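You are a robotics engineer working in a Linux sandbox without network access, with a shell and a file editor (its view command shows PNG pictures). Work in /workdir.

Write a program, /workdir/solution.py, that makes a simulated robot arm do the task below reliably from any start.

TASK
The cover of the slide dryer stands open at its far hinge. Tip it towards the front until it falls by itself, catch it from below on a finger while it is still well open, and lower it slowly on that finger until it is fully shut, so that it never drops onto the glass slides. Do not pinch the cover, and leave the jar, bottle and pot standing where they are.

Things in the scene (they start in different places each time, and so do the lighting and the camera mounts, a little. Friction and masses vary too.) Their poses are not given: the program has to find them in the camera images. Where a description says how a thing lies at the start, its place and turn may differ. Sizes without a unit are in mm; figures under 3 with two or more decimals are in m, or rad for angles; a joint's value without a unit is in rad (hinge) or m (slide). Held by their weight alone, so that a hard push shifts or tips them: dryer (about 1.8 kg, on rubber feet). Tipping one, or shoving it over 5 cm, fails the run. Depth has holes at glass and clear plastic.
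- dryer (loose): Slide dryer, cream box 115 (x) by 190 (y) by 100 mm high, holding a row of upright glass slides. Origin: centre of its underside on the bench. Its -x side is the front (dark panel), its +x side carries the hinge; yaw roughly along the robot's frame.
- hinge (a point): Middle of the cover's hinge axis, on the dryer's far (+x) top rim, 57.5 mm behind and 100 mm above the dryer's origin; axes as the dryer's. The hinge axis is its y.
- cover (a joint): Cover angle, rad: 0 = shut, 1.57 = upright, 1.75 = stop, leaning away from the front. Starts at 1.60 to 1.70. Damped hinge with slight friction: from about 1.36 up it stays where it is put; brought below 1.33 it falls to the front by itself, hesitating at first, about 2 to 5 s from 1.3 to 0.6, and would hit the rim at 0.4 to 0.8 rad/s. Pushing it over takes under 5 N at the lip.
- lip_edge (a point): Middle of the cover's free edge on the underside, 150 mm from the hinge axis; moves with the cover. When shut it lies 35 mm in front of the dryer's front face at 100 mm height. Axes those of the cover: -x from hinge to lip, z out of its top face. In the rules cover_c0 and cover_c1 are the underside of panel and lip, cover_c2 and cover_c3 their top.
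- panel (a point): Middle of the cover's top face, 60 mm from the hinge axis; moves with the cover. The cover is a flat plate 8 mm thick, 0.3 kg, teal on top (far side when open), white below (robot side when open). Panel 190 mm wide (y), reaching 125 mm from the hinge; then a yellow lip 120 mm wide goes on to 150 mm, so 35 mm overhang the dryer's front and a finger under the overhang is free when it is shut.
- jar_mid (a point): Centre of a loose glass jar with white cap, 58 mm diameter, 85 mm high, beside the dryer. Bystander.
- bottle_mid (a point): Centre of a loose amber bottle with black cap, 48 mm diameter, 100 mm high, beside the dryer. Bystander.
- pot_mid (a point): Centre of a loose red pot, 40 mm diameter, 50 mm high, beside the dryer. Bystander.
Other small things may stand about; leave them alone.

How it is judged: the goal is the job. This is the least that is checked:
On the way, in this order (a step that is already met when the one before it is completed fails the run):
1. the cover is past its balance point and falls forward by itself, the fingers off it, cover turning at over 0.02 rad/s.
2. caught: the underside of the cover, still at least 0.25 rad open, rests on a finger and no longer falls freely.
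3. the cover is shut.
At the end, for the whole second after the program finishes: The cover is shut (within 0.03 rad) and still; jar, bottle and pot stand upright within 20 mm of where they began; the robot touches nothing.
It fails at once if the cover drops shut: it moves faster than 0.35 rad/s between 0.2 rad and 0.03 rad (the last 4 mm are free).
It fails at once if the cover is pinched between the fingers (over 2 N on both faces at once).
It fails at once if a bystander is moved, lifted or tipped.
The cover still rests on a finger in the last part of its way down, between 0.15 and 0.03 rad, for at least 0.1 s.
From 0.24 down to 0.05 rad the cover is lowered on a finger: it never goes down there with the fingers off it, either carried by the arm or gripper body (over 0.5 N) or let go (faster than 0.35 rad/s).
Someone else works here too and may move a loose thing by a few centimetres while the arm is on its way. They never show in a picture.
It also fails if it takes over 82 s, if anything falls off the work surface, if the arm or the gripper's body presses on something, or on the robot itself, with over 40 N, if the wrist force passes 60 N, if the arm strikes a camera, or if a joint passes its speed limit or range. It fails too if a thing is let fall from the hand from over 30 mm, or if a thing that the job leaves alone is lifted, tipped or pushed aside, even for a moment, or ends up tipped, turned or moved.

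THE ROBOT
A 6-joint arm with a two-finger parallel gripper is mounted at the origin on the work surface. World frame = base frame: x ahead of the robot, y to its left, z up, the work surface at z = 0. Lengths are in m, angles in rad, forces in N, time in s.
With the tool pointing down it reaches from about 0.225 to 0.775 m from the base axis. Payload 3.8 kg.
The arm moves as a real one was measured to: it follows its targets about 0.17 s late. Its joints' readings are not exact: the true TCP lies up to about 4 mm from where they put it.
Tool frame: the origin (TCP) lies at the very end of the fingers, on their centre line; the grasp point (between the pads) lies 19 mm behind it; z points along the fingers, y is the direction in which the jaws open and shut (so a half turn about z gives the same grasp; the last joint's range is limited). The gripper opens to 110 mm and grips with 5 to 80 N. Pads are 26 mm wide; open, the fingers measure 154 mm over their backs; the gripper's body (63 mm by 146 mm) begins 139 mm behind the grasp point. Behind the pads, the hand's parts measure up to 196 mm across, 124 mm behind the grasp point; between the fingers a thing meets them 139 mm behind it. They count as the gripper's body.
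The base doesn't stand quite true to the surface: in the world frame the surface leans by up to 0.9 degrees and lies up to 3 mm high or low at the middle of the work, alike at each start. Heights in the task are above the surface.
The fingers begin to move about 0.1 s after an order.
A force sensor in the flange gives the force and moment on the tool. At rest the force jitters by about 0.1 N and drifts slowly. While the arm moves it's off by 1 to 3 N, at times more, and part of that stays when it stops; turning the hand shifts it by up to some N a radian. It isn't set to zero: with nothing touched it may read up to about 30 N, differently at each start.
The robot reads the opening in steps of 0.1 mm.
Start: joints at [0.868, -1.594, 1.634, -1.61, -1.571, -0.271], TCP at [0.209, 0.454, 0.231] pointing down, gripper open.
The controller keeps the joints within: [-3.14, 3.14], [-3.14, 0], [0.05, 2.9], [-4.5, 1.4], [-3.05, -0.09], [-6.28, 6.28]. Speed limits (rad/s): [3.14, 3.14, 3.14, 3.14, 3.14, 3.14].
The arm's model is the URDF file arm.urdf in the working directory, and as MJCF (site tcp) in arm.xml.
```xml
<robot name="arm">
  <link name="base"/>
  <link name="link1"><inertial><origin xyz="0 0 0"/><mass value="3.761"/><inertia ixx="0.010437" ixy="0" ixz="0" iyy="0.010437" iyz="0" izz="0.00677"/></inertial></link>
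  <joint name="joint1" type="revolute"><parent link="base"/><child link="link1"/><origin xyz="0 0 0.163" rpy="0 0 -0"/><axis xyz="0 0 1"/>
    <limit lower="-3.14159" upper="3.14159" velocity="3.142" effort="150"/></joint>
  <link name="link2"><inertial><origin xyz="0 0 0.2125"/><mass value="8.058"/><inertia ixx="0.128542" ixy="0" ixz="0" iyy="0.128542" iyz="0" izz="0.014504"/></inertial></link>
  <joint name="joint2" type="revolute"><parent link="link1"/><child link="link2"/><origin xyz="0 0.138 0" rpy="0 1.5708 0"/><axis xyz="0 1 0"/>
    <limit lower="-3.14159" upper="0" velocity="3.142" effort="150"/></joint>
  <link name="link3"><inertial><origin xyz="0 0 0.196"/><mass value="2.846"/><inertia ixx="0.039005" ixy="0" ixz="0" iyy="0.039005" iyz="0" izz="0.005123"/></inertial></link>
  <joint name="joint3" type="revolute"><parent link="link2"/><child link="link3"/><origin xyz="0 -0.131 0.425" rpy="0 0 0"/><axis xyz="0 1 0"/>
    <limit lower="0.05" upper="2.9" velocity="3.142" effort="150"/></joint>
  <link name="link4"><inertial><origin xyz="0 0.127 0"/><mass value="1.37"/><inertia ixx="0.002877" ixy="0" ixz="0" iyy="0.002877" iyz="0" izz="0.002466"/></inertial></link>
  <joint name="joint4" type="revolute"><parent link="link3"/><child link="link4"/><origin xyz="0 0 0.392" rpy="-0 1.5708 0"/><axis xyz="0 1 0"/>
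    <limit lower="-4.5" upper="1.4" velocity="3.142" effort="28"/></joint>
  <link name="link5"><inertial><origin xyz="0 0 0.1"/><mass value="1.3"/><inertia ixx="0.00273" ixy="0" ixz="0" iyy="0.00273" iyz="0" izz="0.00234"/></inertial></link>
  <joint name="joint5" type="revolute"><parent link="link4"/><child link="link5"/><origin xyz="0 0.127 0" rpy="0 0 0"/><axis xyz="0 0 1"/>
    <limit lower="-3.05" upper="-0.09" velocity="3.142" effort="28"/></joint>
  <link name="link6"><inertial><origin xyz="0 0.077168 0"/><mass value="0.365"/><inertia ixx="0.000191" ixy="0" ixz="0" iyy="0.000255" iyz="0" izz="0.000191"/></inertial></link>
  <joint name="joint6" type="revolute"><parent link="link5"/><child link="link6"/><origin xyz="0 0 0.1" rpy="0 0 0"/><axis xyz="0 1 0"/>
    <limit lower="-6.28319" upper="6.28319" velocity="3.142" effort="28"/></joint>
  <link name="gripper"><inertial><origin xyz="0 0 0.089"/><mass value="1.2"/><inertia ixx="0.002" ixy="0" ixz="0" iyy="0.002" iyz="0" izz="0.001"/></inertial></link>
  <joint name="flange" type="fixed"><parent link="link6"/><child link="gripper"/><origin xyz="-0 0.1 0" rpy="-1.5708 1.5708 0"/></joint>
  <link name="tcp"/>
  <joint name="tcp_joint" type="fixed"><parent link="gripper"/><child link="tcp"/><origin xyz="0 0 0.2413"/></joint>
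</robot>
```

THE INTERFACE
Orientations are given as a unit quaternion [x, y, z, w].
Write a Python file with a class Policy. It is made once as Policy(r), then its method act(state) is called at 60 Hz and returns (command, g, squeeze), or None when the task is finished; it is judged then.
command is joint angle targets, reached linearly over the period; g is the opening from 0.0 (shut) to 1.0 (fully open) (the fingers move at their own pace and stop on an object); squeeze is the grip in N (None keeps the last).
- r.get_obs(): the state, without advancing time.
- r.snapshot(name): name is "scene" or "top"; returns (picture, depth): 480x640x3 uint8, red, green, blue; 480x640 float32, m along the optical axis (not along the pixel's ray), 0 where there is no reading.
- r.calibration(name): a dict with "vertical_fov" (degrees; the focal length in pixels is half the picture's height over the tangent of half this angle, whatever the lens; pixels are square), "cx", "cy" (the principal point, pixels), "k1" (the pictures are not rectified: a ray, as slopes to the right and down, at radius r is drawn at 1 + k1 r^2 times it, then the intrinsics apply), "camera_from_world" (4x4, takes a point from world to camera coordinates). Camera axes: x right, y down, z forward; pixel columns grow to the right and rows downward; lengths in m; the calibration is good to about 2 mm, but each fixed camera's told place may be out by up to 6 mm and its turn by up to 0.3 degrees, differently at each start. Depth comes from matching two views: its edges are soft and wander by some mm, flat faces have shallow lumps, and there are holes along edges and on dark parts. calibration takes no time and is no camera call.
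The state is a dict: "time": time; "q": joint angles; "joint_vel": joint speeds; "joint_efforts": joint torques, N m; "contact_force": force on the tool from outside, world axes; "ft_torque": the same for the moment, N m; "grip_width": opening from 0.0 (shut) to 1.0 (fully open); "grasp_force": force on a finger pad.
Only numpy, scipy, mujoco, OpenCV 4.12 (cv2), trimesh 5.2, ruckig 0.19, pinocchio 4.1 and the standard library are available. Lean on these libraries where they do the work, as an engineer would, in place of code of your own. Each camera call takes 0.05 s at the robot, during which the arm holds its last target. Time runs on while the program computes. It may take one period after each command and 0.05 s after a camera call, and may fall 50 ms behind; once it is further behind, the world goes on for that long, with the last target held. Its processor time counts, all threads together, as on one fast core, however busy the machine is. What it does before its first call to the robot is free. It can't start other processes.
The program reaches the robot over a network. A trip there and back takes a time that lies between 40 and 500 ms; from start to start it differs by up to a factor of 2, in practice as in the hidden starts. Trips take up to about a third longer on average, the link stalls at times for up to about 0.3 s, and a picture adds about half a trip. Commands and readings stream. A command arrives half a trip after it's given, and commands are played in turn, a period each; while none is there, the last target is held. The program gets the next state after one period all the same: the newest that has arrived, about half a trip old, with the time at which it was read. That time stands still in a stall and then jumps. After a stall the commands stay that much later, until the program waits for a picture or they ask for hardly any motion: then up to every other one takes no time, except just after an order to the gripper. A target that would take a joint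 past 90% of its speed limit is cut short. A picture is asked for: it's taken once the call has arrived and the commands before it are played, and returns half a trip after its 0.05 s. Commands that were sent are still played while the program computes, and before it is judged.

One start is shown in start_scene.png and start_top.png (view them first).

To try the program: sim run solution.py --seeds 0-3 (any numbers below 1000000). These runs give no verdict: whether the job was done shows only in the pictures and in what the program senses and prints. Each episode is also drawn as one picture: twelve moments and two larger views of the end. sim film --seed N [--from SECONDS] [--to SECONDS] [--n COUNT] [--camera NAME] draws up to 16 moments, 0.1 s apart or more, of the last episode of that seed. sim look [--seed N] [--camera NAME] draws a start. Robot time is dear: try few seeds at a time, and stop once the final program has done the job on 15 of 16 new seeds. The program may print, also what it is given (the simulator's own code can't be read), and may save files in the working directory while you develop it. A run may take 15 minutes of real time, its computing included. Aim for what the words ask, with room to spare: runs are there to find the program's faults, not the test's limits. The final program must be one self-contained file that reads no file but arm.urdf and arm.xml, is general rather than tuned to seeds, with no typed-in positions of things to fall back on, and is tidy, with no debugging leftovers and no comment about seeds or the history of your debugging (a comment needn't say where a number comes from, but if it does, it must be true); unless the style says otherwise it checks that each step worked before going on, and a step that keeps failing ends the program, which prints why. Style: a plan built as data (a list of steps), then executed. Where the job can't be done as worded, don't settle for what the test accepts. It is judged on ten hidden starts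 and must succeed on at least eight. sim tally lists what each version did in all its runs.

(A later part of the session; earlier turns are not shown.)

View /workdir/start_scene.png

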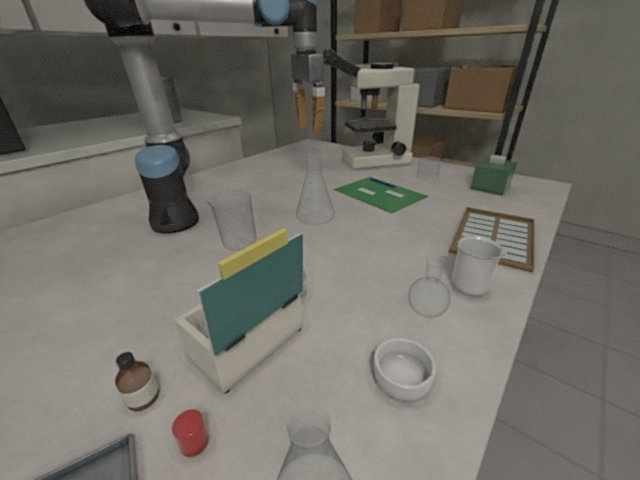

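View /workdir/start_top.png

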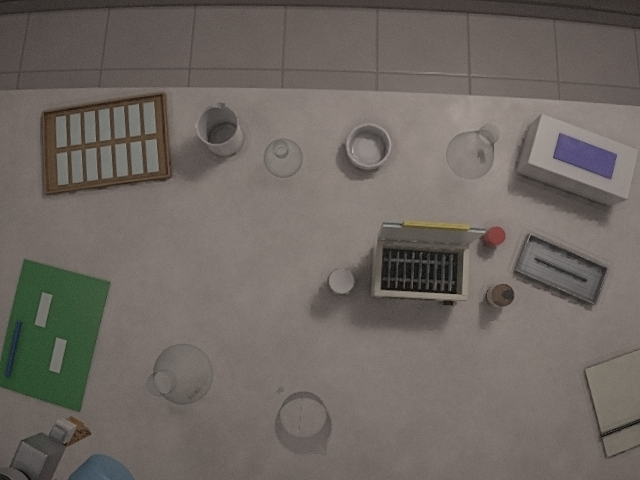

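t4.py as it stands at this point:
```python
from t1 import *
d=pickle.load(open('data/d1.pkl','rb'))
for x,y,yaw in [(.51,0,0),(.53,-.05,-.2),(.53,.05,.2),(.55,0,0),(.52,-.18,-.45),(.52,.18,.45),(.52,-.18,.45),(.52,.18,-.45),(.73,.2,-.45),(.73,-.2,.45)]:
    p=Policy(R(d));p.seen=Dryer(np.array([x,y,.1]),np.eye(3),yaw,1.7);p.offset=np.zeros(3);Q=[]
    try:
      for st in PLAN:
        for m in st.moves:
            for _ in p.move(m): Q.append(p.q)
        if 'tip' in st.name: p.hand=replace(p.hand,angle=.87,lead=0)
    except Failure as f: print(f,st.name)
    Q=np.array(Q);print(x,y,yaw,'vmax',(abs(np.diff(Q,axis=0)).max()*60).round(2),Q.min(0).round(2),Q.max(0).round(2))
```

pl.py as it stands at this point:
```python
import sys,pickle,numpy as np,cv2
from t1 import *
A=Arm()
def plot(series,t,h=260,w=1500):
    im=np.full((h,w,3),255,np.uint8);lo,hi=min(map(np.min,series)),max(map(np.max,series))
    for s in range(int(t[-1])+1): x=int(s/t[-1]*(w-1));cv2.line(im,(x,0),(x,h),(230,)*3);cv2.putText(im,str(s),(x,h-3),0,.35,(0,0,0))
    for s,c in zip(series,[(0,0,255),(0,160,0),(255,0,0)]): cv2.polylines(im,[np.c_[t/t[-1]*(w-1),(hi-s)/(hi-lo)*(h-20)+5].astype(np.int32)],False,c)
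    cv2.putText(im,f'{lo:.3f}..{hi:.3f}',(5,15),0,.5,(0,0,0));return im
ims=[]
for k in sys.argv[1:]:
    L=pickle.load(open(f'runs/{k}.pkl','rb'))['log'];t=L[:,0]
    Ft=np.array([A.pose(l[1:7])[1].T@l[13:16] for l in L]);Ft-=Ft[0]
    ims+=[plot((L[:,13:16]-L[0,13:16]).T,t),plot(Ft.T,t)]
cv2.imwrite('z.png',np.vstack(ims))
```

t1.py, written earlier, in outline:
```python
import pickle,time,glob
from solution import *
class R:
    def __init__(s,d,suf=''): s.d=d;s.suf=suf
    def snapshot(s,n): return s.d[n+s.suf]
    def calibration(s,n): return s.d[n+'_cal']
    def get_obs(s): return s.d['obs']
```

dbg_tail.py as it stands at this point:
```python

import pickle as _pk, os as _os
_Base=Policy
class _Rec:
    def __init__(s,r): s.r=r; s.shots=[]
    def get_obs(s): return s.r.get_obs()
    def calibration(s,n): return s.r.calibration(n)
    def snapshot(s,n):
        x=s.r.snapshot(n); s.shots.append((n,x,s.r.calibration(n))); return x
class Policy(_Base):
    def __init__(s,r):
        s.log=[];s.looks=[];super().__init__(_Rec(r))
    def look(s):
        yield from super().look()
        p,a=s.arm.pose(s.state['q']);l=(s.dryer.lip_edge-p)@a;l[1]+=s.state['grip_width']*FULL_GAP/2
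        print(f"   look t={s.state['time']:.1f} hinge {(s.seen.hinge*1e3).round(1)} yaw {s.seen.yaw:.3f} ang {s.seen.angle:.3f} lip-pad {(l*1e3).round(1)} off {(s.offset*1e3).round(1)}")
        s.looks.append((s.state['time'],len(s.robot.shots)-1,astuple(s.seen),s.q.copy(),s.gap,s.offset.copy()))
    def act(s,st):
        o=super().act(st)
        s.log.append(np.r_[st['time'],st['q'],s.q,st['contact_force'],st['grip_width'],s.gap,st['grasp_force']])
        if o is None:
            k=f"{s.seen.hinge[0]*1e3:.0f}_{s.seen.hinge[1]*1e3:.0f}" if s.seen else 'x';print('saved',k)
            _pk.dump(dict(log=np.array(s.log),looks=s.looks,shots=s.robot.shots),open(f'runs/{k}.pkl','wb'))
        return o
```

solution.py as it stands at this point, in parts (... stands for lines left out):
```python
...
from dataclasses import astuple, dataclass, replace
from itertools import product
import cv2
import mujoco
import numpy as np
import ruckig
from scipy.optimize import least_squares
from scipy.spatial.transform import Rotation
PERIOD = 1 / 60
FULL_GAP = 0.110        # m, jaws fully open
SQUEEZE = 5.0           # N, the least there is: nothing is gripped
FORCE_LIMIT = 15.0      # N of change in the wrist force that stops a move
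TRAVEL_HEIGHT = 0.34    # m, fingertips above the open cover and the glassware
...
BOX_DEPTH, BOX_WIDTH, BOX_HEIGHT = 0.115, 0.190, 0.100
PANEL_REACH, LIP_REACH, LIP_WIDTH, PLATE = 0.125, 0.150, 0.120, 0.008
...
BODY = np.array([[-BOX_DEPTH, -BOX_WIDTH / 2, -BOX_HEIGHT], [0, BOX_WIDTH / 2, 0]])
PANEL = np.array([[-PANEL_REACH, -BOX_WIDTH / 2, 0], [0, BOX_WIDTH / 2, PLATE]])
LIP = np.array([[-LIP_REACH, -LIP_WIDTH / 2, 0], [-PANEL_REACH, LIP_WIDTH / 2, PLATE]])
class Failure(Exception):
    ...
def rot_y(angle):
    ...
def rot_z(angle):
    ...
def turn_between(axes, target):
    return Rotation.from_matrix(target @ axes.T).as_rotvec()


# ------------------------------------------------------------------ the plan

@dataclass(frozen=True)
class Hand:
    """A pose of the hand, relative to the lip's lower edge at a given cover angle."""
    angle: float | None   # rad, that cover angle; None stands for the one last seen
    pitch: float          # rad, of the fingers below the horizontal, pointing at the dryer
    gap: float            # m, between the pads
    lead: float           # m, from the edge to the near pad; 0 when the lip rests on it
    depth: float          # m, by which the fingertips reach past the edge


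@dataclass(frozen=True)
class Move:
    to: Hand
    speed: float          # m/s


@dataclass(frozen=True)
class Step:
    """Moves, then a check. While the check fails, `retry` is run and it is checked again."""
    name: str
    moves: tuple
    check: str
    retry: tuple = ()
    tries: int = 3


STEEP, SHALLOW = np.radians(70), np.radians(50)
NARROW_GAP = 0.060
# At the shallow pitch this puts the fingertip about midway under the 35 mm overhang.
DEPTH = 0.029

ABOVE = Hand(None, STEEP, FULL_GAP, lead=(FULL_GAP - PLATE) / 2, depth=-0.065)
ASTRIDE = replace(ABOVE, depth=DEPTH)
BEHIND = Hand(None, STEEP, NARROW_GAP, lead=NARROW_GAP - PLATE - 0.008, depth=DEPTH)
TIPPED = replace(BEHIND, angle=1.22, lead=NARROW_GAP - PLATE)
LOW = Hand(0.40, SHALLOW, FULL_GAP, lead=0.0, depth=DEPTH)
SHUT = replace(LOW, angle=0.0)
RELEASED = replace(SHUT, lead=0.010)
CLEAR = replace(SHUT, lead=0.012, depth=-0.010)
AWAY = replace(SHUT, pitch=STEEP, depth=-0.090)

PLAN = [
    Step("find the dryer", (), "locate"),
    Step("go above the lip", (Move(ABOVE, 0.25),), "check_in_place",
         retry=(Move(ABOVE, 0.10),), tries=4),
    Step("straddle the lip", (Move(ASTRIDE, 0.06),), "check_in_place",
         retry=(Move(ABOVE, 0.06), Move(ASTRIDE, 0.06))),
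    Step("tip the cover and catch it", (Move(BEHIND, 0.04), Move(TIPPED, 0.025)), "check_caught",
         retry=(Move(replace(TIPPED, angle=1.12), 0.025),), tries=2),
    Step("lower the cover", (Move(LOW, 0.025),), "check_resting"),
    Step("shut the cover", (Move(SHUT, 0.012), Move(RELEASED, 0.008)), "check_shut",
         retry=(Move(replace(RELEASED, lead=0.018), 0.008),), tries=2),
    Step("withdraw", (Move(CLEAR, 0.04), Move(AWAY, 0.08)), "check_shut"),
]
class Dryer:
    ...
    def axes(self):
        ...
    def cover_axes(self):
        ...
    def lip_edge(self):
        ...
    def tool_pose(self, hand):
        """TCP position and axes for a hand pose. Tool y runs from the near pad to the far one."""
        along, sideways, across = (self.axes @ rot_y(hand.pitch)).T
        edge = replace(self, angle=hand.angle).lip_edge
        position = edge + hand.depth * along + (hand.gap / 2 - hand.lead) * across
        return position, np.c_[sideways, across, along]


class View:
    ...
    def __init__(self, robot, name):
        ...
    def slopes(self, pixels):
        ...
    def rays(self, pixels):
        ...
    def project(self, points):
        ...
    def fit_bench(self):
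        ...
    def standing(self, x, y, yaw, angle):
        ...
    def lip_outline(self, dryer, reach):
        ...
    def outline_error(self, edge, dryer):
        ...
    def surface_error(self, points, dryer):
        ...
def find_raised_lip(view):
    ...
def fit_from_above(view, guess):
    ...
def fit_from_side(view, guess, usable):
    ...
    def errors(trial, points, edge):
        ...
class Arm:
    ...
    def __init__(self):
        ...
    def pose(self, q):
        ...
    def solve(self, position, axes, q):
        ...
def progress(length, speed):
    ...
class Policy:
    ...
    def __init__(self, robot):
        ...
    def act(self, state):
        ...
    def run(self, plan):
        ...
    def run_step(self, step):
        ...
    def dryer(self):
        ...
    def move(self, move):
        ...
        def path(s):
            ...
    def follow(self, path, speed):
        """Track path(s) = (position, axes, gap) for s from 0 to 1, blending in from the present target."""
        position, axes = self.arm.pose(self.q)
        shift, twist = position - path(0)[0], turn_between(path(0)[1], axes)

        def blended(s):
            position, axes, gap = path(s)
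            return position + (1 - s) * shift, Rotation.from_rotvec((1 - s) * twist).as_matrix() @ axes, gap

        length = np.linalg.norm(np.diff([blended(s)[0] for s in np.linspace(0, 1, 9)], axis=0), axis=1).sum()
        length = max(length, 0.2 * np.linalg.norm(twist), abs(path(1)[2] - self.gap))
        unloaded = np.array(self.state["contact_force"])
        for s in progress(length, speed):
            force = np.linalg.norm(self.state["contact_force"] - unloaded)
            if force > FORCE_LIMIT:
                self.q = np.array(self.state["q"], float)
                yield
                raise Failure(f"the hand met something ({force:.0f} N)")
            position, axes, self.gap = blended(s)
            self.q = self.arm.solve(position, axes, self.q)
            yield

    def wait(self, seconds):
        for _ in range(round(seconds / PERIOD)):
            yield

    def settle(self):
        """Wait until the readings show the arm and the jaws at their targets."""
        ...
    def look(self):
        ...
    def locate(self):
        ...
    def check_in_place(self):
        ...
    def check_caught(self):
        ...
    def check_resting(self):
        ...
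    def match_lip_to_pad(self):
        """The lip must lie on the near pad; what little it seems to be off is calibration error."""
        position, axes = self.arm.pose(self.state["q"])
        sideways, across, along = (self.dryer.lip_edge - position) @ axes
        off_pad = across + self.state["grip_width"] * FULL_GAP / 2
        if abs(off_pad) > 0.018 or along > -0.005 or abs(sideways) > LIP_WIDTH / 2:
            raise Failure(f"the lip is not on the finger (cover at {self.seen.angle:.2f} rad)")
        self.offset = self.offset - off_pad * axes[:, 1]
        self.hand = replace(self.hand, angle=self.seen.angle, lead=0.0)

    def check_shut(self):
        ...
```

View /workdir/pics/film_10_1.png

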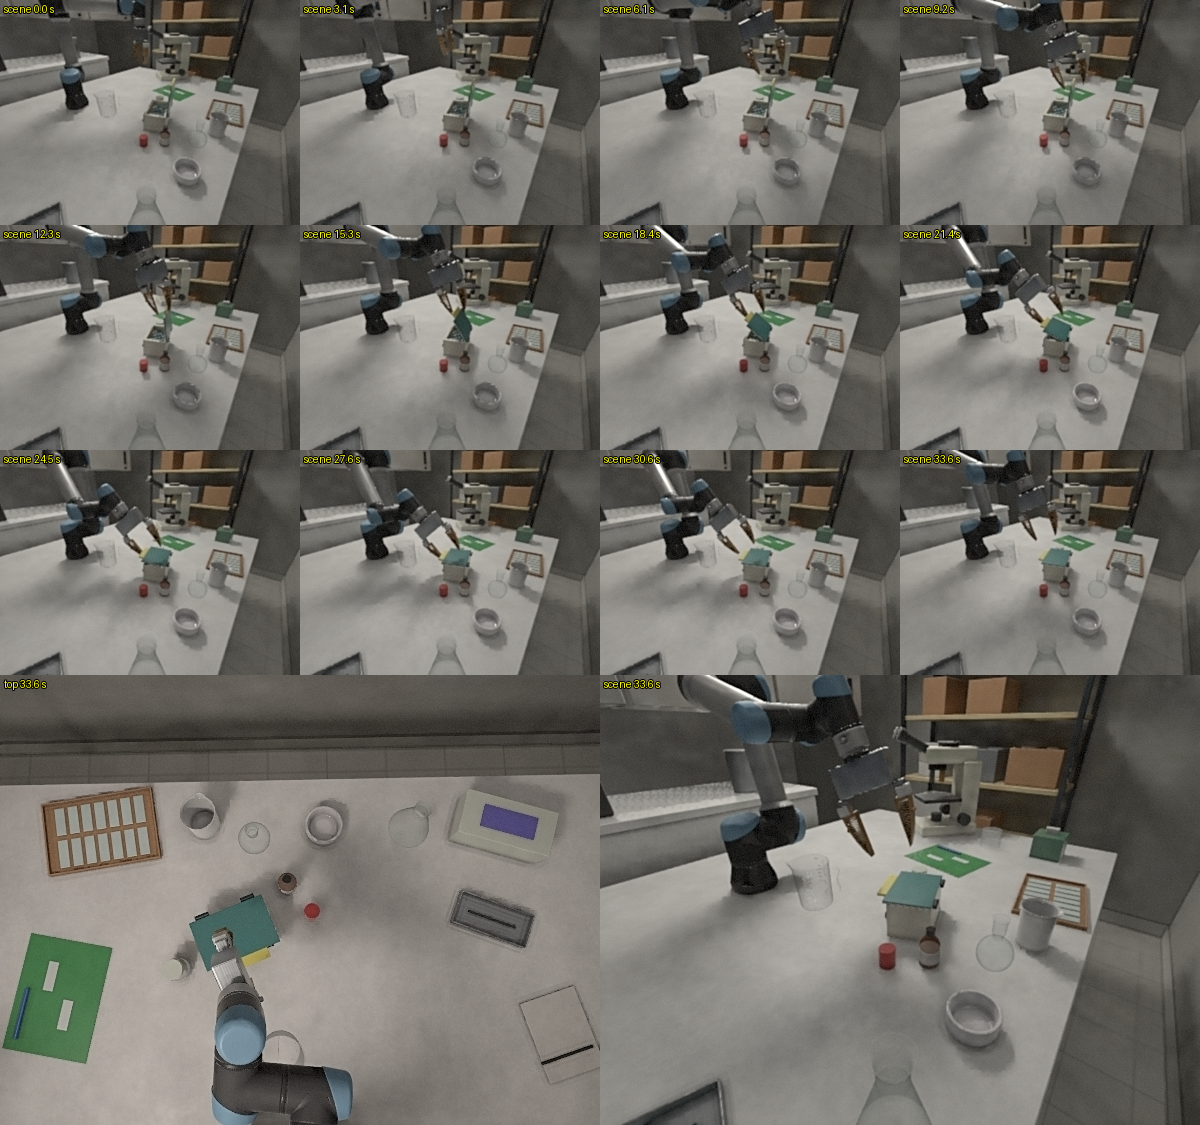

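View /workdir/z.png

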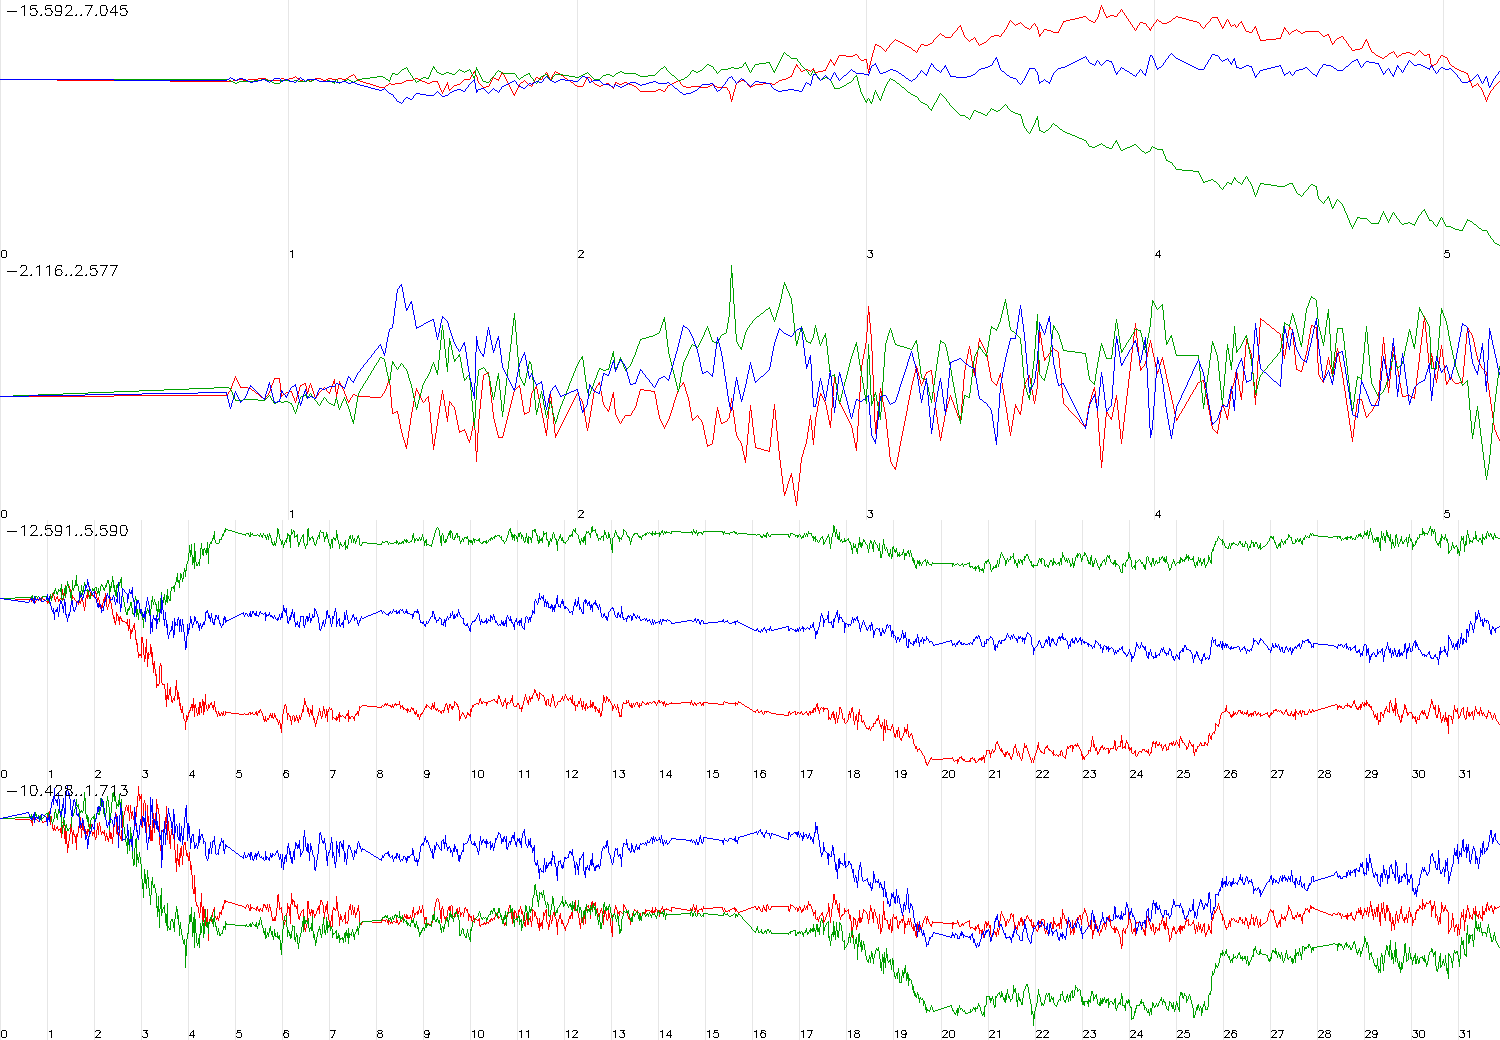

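```bash
cd /workdir; python - <<'E'
s=open('solution.py').read()
def rep(a,b):
    global s
    assert a in s,a
    s=s.replace(a,b)
a=s.index("# At the shallow pitch");b=s.index("RELEASED =")
s=s[:a]+'''
# The depth shrinks on the way down, so that the pad slides out from under the lip instead of
# wedging in. It ends with the fingertip about midway under the 35 mm overhang.
ABOVE = Hand(None, STEEP, FULL_GAP, lead=(FULL_GAP - PLATE) / 2, depth=-0.065)
ASTRIDE = replace(ABOVE, depth=0.043)
BEHIND = replace(ASTRIDE, gap=NARROW_GAP, lead=NARROW_GAP - PLATE - 0.008)
TIPPED = Hand(1.22, STEEP, NARROW_GAP, lead=NARROW_GAP - PLATE, depth=0.041)
LOW = Hand(0.45, SHALLOW, FULL_GAP, lead=0.0, depth=0.032)
AJAR = replace(LOW, angle=0.11, depth=0.028)
SHUT = replace(AJAR, angle=0.0)
'''+s[b:]
rep('''    Step("shut the cover", (Move(SHUT, 0.012), Move(RELEASED, 0.008))''','''    Step("lower the cover until ajar", (Move(AJAR, 0.012),), "check_resting"),
    Step("shut the cover", (Move(SHUT, 0.008), Move(RELEASED, 0.008))''')
rep('Step("lower the cover", (Move(LOW, 0.025),)','Step("lower the cover halfway", (Move(LOW, 0.02),)')
rep("Tool y runs from the near pad to the far one.","Tool y runs from the far pad to the near one.")
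rep("np.c_[sideways, across, along]","np.c_[-sideways, -across, along]")
rep('''off_pad = across + self.state["grip_width"]''','''off_pad = across - self.state["grip_width"]''')
rep('''        unloaded = np.array(self.state["contact_force"])
''','''        unloaded = self.wrist_force()
''')
rep('''self.state["contact_force"] - unloaded''','''self.wrist_force() - unloaded''')
rep('''    def wait(self''','''    def wrist_force(self):
        """In tool axes, since the sensor's offset turns with the hand."""
        return np.asarray(self.state["contact_force"]) @ self.arm.pose(self.state["q"])[1]

    def wait(self''')
open('solution.py','w').write(s)
E
sed -i "s/l\[1\]+=s.state/l[1]-=s.state/" dbg_tail.py; python t4.py; cat solution.py dbg_tail.py > dbg.py; sim run dbg.py --seeds 0,3,5,7
```

```text
0.51 0 0 vmax 0.83 [-0.93 -2.69  1.33 -2.5  -1.65 -2.37] [ 0.87 -1.57  2.75 -1.33 -1.03 -0.27]
0.53 -0.05 -0.2 vmax 0.7 [-0.67 -2.4   1.33 -2.79 -1.66 -1.94] [ 0.87 -1.57  2.72 -1.33 -1.28 -0.27]
0.53 0.05 0.2 vmax 0.91 [-0.85 -2.49  1.33 -2.52 -1.63 -2.5 ] [ 0.87 -1.57  2.7  -1.33 -0.98 -0.27]
0.55 0 0 vmax 0.77 [-0.7  -2.35  1.33 -2.76 -1.64 -2.15] [ 0.87 -1.57  2.69 -1.33 -1.14 -0.27]
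0.52 -0.18 -0.45 vmax 0.73 [-0.82 -2.27  1.33 -2.88 -1.66 -1.86] [ 0.87 -1.57  2.69 -1.33 -1.33 -0.27]
0.52 0.18 0.45 vmax 1.09 [-0.53 -2.36  1.33 -2.62 -1.62 -2.43] [ 0.87 -1.57  2.67 -1.33 -1.01 -0.27]
0.52 -0.18 0.45 vmax 1.09 [-1.35 -2.01  1.33 -1.98 -1.6  -3.44] [ 0.87 -1.57  2.26 -1.33 -0.88 -0.27]
0.52 0.18 -0.45 vmax 0.65 [ 0.17 -1.79  1.33 -2.69 -2.18 -0.98] [ 0.87 -1.57  2.33 -1.33 -1.57 -0.27]
0.73 0.2 -0.45 vmax 0.72 [ 0.15 -1.6   1.01 -2.74 -2.1  -1.  ] [ 0.87 -1.08  1.89 -1.33 -1.57 -0.27]
0.73 -0.2 0.45 vmax 0.85 [-0.94 -1.79  0.98 -2.36 -1.6  -2.91] [ 0.87 -1.09  1.88 -1.33 -0.89 -0.27]
seed 0: ran (39.32 s, 0.63 s of it while the program computed)
  peaks (forces smoothed over 0.04 s; joint_speed as a share of its limit): {'wrist_N': 1.92, 'joint_speed': 0.28}
  printed:
    0.0 s: find the dryer: done, cover at 1.65 rad
       look t=5.8 hinge [ 607.1 -142.7  106.2] yaw -0.353 ang 1.656 lip-pad [  0.8 -51.9  65.2] off [ 3.4  0.2 -3.4]
    5.8 s: go above the lip: done, cover at 1.66 rad
       look t=9.0 hinge [ 607.4 -142.1  106.2] yaw -0.350 ang 1.652 lip-pad [ -0.7 -50.6 -42.9] off [ 3.4  0.2 -3.4]
    9.0 s: straddle the lip: done, cover at 1.65 rad
       look t=15.9 hinge [ 607.3 -142.7  106.2] yaw -0.350 ang 1.178 lip-pad [  0.5 -45.7 -40.8] off [ 3.4  0.2 -3.4]
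       look t=16.7 hinge [ 607.  -142.6  106.2] yaw -0.351 ang 1.068 lip-pad [  0.5 -29.  -39.3] off [ 3.4  0.2 -3.4]
       look t=17.5 hinge [ 607.3 -142.2  106.2] yaw -0.351 ang 0.912 lip-pad [ -0.1  -6.4 -33.9] off [ 3.4  0.2 -3.4]
       look t=18.2 hinge [ 607.3 -142.2  106.2] yaw -0.353 ang 0.913 lip-pad [ -0.2  -6.6 -34. ] off [ 3.4  0.2 -3.4]
    18.2 s: tip the cover and catch it: done, cover at 0.91 rad
       look t=22.3 hinge [ 607.1 -142.4  106.2] yaw -0.349 ang 0.452 lip-pad [  0.8  -0.5 -32.3] off [-2.4  2.3 -5.7]
    22.3 s: lower the cover halfway: done, cover at 0.45 rad
       look t=28.1 hinge [ 607.2 -142.3  106.1] yaw -0.349 ang 0.108 lip-pad [ -0.3   0.1 -27.7] off [-2.7  2.5 -6. ]
    28.1 s: lower the cover until ajar: done, cover at 0.11 rad
       look t=33.3 hinge [ 607.1 -142.2  106.2] yaw -0.349 ang 0.016 lip-pad [ -0.  -11.2 -29.9] off [-2.6  2.4 -5.9]
    33.3 s: shut the cover: done, cover at 0.02 rad
       look t=37.4 hinge [ 607.2 -142.4  106.2] yaw -0.351 ang 0.009 lip-pad [-0.1 -0.6 88.6] off [-2.6  2.4 -5.9]
    37.4 s: withdraw: done, cover at 0.01 rad
    saved 607_-142
seed 3: ran (39.12 s, 0.67 s of it while the program computed)
  peaks (forces smoothed over 0.04 s; joint_speed as a share of its limit): {'wrist_N': 2.74, 'joint_speed': 0.26}
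  printed:
    0.0 s: find the dryer: done, cover at 1.68 rad
       look t=5.2 hinge [571.5 -25.7  97.4] yaw 0.098 ang 1.746 lip-pad [  0.2 -60.5  70. ] off [ 0.3 -2.8  3.3]
    go above the lip: the lip has moved by 10 mm; trying again
       look t=6.6 hinge [571.2 -25.6  97.4] yaw 0.098 ang 1.748 lip-pad [ -0.1 -51.4  65.3] off [ 0.3 -2.8  3.3]
    6.6 s: go above the lip: done, cover at 1.75 rad
       look t=9.8 hinge [571.5 -26.1  97.4] yaw 0.096 ang 1.744 lip-pad [  0.5 -50.7 -42.9] off [ 0.3 -2.8  3.3]
    9.8 s: straddle the lip: done, cover at 1.74 rad
       look t=17.1 hinge [571.7 -25.8  97.4] yaw 0.093 ang 1.122 lip-pad [ -0.4 -37.4 -40.2] off [ 0.3 -2.8  3.3]
       look t=17.9 hinge [571.3 -25.6  97.4] yaw 0.099 ang 0.946 lip-pad [ -0.2 -11.3 -35.4] off [ 0.3 -2.8  3.3]
       look t=18.5 hinge [571.5 -26.   97.4] yaw 0.095 ang 0.888 lip-pad [ -0.1  -3.3 -32.8] off [ 0.3 -2.8  3.3]
       look t=19.2 hinge [571.4 -26.   97.4] yaw 0.093 ang 0.888 lip-pad [ -0.3  -3.3 -32.8] off [ 0.3 -2.8  3.3]
    19.2 s: tip the cover and catch it: done, cover at 0.89 rad
       look t=23.1 hinge [571.  -25.8  97.4] yaw 0.097 ang 0.455 lip-pad [  0.3  -0.6 -32.6] off [-2.7 -3.1  2.2]
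    23.1 s: lower the cover halfway: done, cover at 0.46 rad
       look t=28.4 hinge [570.9 -26.   97.4] yaw 0.090 ang 0.110 lip-pad [ -0.7   0.1 -28. ] off [-3.2 -3.1  1.8]
    28.4 s: lower the cover until ajar: done, cover at 0.11 rad
       look t=33.5 hinge [571.2 -26.1  97.4] yaw 0.097 ang 0.011 lip-pad [  1.1 -11.  -29.1] off [-3.1 -3.1  1.9]
    33.5 s: shut the cover: done, cover at 0.01 rad
       look t=37.3 hinge [571.4 -25.6  97.4] yaw 0.103 ang 0.007 lip-pad [ 0.6 -0.6 88.9] off [-3.1 -3.1  1.9]
    37.3 s: withdraw: done, cover at 0.01 rad
    saved 571_-26
seed 5: ran (37.73 s, 0.61 s of it while the program computed)
  peaks (forces smoothed over 0.04 s; joint_speed as a share of its limit): {'wrist_N': 1.29, 'joint_speed': 0.3}
  printed:
    0.0 s: find the dryer: done, cover at 1.65 rad
       look t=5.5 hinge [684.6  73.6  97.6] yaw -0.089 ang 1.652 lip-pad [  0.  -51.7  65.1] off [ 1.1 -0.3 -2.9]
    5.5 s: go above the lip: done, cover at 1.65 rad
       look t=8.8 hinge [684.6  73.3  97.5] yaw -0.091 ang 1.647 lip-pad [  0.3 -50.4 -42.9] off [ 1.1 -0.3 -2.9]
    8.8 s: straddle the lip: done, cover at 1.65 rad
       look t=15.7 hinge [684.7  73.6  97.6] yaw -0.090 ang 1.075 lip-pad [ -0.2 -30.3 -39.5] off [ 1.1 -0.3 -2.9]
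       look t=16.4 hinge [684.7  73.4  97.7] yaw -0.093 ang 0.878 lip-pad [ -0.3  -1.8 -32.3] off [ 1.1 -0.3 -2.9]
       look t=17.1 hinge [684.6  73.6  97.5] yaw -0.094 ang 0.882 lip-pad [ -0.6  -2.4 -32.6] off [ 1.1 -0.3 -2.9]
    17.1 s: tip the cover and catch it: done, cover at 0.88 rad
       look t=21.3 hinge [684.7  73.2  97.6] yaw -0.093 ang 0.438 lip-pad [  0.6   1.3 -31.3] off [-1.1 -0.1 -3.7]
    21.3 s: lower the cover halfway: done, cover at 0.44 rad
       look t=26.6 hinge [684.7  73.5  97.5] yaw -0.091 ang 0.106 lip-pad [  0.1   0.5 -27.5] off [-0.2 -0.2 -2.9]
    26.6 s: lower the cover until ajar: done, cover at 0.11 rad
       look t=31.8 hinge [684.4  73.5  97.6] yaw -0.090 ang 0.011 lip-pad [  0.2 -10.7 -29.5] off [ 0.2 -0.2 -2.6]
    31.8 s: shut the cover: done, cover at 0.01 rad
       look t=35.9 hinge [684.4  73.4  97.6] yaw -0.089 ang 0.006 lip-pad [ 0.2 -0.3 89. ] off [ 0.2 -0.2 -2.6]
    35.9 s: withdraw: done, cover at 0.01 rad
    saved 684_73
seed 7: ran (38.46 s, 0.53 s of it while the program computed)
  peaks (forces smoothed over 0.04 s; joint_speed as a share of its limit): {'wrist_N': 2.53, 'joint_speed': 0.28}
  printed:
    0.0 s: find the dryer: done, cover at 1.71 rad
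       look t=5.2 hinge [623.8 141.9  96.8] yaw -0.223 ang 1.741 lip-pad [  0.5 -55.9  67.6] off [-1.  -2.7 -0.9]
    5.2 s: go above the lip: done, cover at 1.74 rad
       look t=8.5 hinge [623.1 141.9  96.7] yaw -0.219 ang 1.748 lip-pad [  0.1 -51.2 -42.3] off [-1.  -2.7 -0.9]
    8.5 s: straddle the lip: done, cover at 1.75 rad
       look t=16.0 hinge [623.2 142.   96.9] yaw -0.219 ang 1.031 lip-pad [ -0.1 -23.9 -38.4] off [-1.  -2.7 -0.9]
       look t=16.8 hinge [623.4 142.5  96.9] yaw -0.221 ang 0.859 lip-pad [ -0.9   0.6 -31.4] off [-1.  -2.7 -0.9]
       look t=17.6 hinge [623.3 142.4  96.8] yaw -0.224 ang 0.862 lip-pad [ -1.    0.3 -31.6] off [-1.  -2.7 -0.9]
    17.6 s: tip the cover and catch it: done, cover at 0.86 rad
       look t=21.6 hinge [623.  142.1  96.9] yaw -0.221 ang 0.451 lip-pad [  0.7  -0.2 -32.3] off [-0.8 -2.8 -0.8]
    21.6 s: lower the cover halfway: done, cover at 0.45 rad
       look t=27.2 hinge [623.5 142.1  96.8] yaw -0.223 ang 0.102 lip-pad [ -0.5   0.4 -26.8] off [-0.9 -2.7 -0.9]
    27.2 s: lower the cover until ajar: done, cover at 0.10 rad
       look t=32.4 hinge [623.6 142.2  96.9] yaw -0.228 ang 0.011 lip-pad [ -0.9 -10.8 -29.3] off [-0.6 -2.8 -0.6]
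    32.4 s: shut the cover: done, cover at 0.01 rad
       look t=36.6 hinge [623.5 142.   96.8] yaw -0.222 ang 0.014 lip-pad [ 1.2 -0.7 87.9] off [-0.6 -2.8 -0.6]
    36.6 s: withdraw: done, cover at 0.01 rad
    saved 623_142
seed 0 drawn, picture: /workdir/pics/film_14_0.png
seed 3 drawn, picture: /workdir/pics/film_14_3.png
seed 5 drawn, picture: /workdir/pics/film_14_5.png
seed 7 drawn, picture: /workdir/pics/film_14_7.png
4 run
```

```bash
cd /workdir; python pl.py 607_-142 684_73 ; cp z.png f.png; cat > ov.py <<'E'
import sys
from t1 import *
class S:
    def __init__(s,x): s.x=x
    def snapshot(s,n): return s.x[1]
    def calibration(s,n): return s.x[2]
rows=[]
for k in sys.argv[1:]:
    d=pickle.load(open(f'runs/{k}.pkl','rb'));row=[]
    for l in [d['looks'][i] for i in(-5,-4,-3,-2)]:
        sh=d['shots'][l[1]];v=View(S(sh),'scene');dr=Dryer(*l[2])
        c=v.project(dr.lip_edge[None])[0]*v.focal+v.matrix[:2,2];o=(c-60).astype(int)
        row.append(cv2.resize(sh[1][0][o[1]:o[1]+120,o[0]:o[0]+120],None,fx=4,fy=4,interpolation=cv2.INTER_CUBIC)[...,::-1])
    rows.append(np.hstack(row))
cv2.imwrite('z.png',cv2.convertScaleAbs(np.vstack(rows),alpha=1.4))
E
python ov.py 630_172 571_-26 684_73
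```

View /workdir/z.png

View /workdir/f.png

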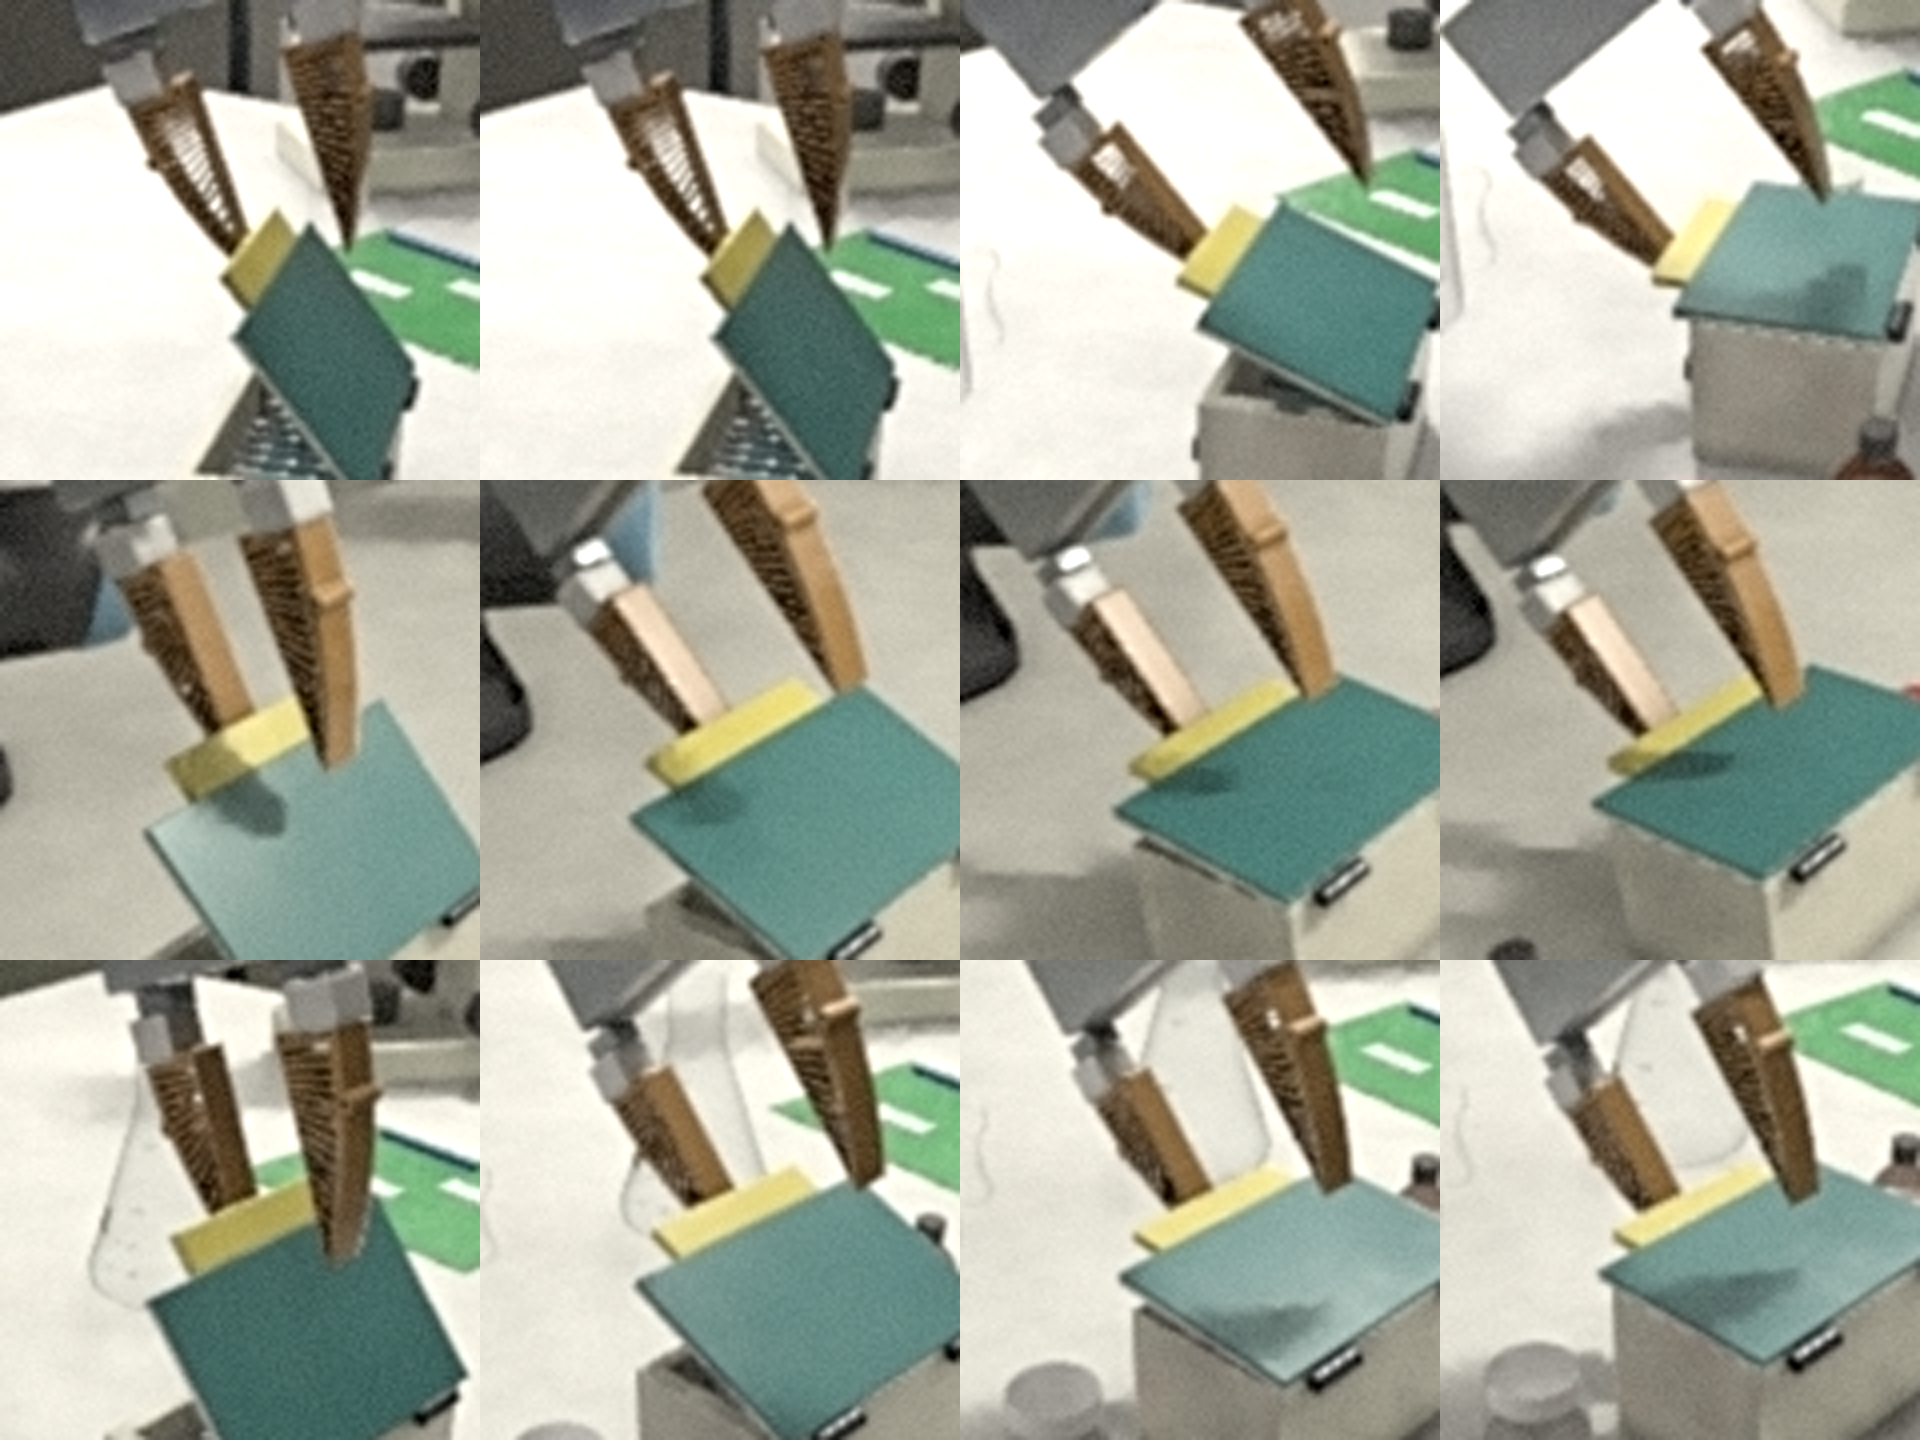

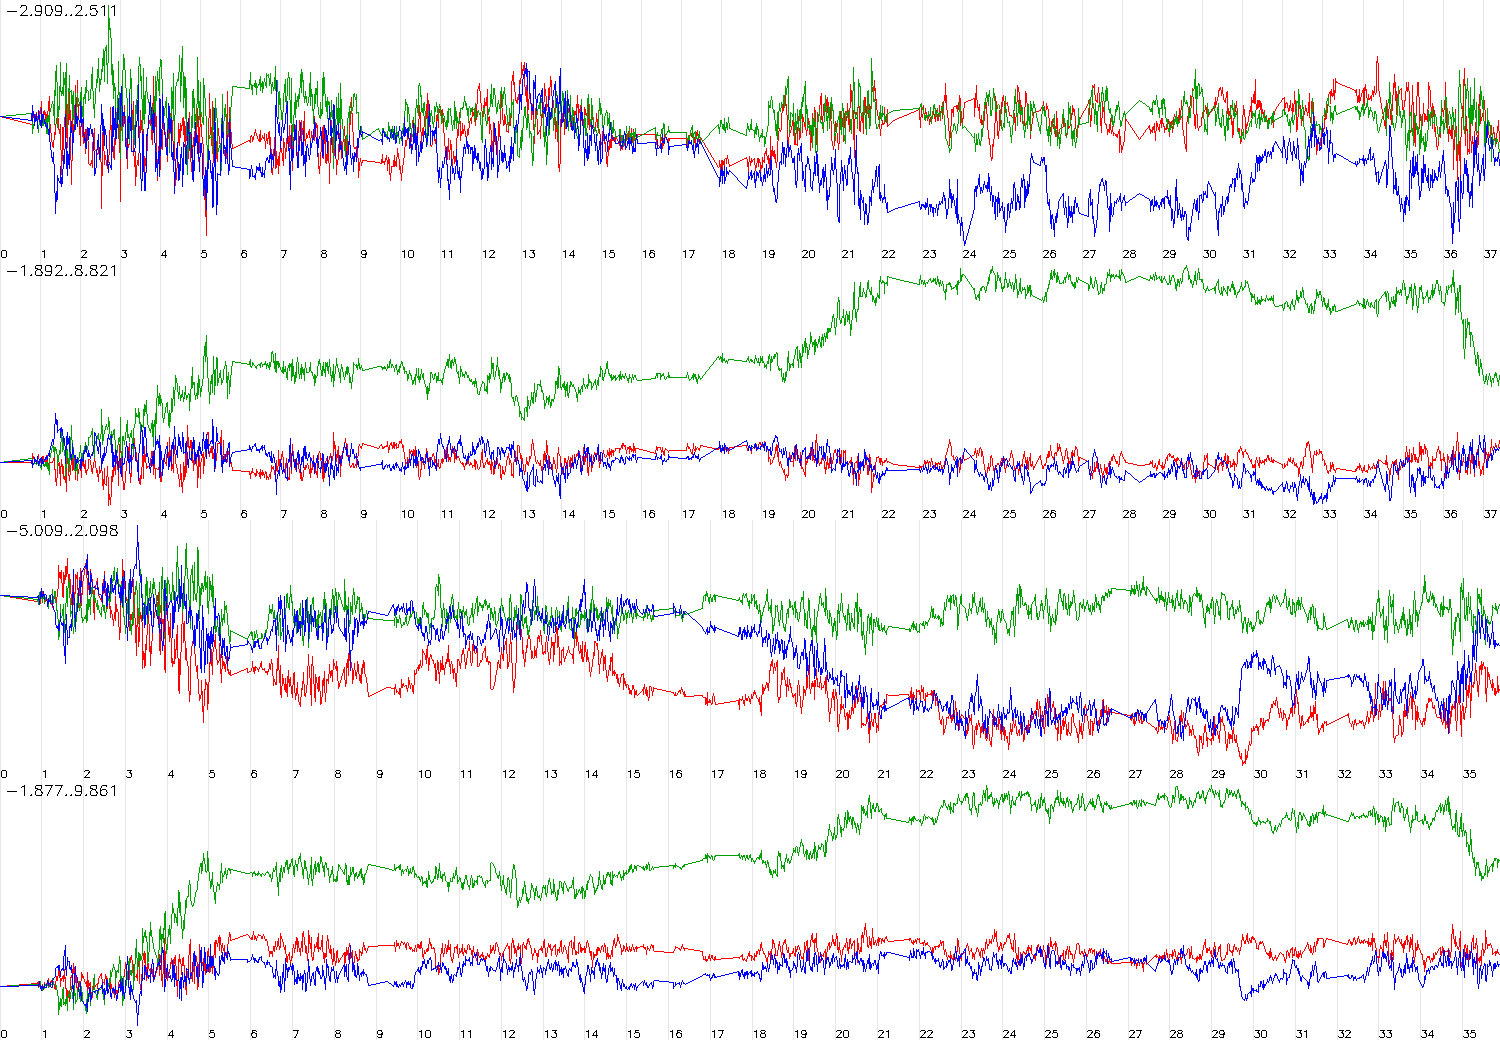

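```bash
cd /workdir; cat > sp.py <<'E'
from t1 import *
A=Arm()
for f in glob.glob('runs/*.pkl'):
    d=pickle.load(open(f,'rb'));L=d['log'];l=d['looks'][-2];dr=Dryer(*l[2]);dr=replace(dr,hinge=dr.hinge+l[5])
    _,i=np.unique(L[:,0],return_index=True);L=L[i];L=L[(L[:,0]>d['looks'][-5][0])&(L[:,0]<l[0])];th=[]
    for r in L:
        p,a=A.pose(r[1:7]);n=a[:,1]*np.sign(a[2,1]);off=(p-dr.hinge)@n-r[16]*.055;al=np.arcsin(-(dr.axes.T@a[:,2])[2]);th.append(al+np.arcsin(np.clip(off/.15,-1,1)))
    th=np.array(th);v=(th[3:]-th[:-3])/(L[3:,0]-L[:-3,0]);m=(th[3:]<.24)&(th[3:]>0)
    print(f,'max rate below .24:',(-v[m]).max().round(3),'above',(-v[th[3:]>.24]).max().round(3),'end',th[-1].round(3))
E
python sp.py; sim look --seed 100 --camera top; for s in $(seq 101 129); do sim look --seed $s --camera top >/dev/null; done; ls pics
```

```text
runs/630_172.pkl max rate below .24: 0.087 above 0.259 end -0.105
runs/607_-142.pkl max rate below .24: 0.09 above 0.2 end -0.106
runs/684_73.pkl max rate below .24: 0.091 above 0.186 end -0.105
runs/571_-26.pkl max rate below .24: 0.09 above 0.191 end -0.11
runs/623_142.pkl max rate below .24: 0.093 above 0.178 end -0.106
picture: /workdir/pics/look_1.png
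film_10_0.png
film_10_1.png
film_14_0.png
film_14_3.png
film_14_5.png
film_14_7.png
look_1.png
look_10.png
look_11.png
look_12.png
look_13.png
look_14.png
look_15.png
look_16.png
look_17.png
look_18.png
look_19.png
look_2.png
look_20.png
look_21.png
look_22.png
look_23.png
look_24.png
look_25.png
look_26.png
look_27.png
look_28.png
look_29.png
look_3.png
look_30.png
look_4.png
look_5.png
look_6.png
look_7.png
look_8.png
look_9.png
```

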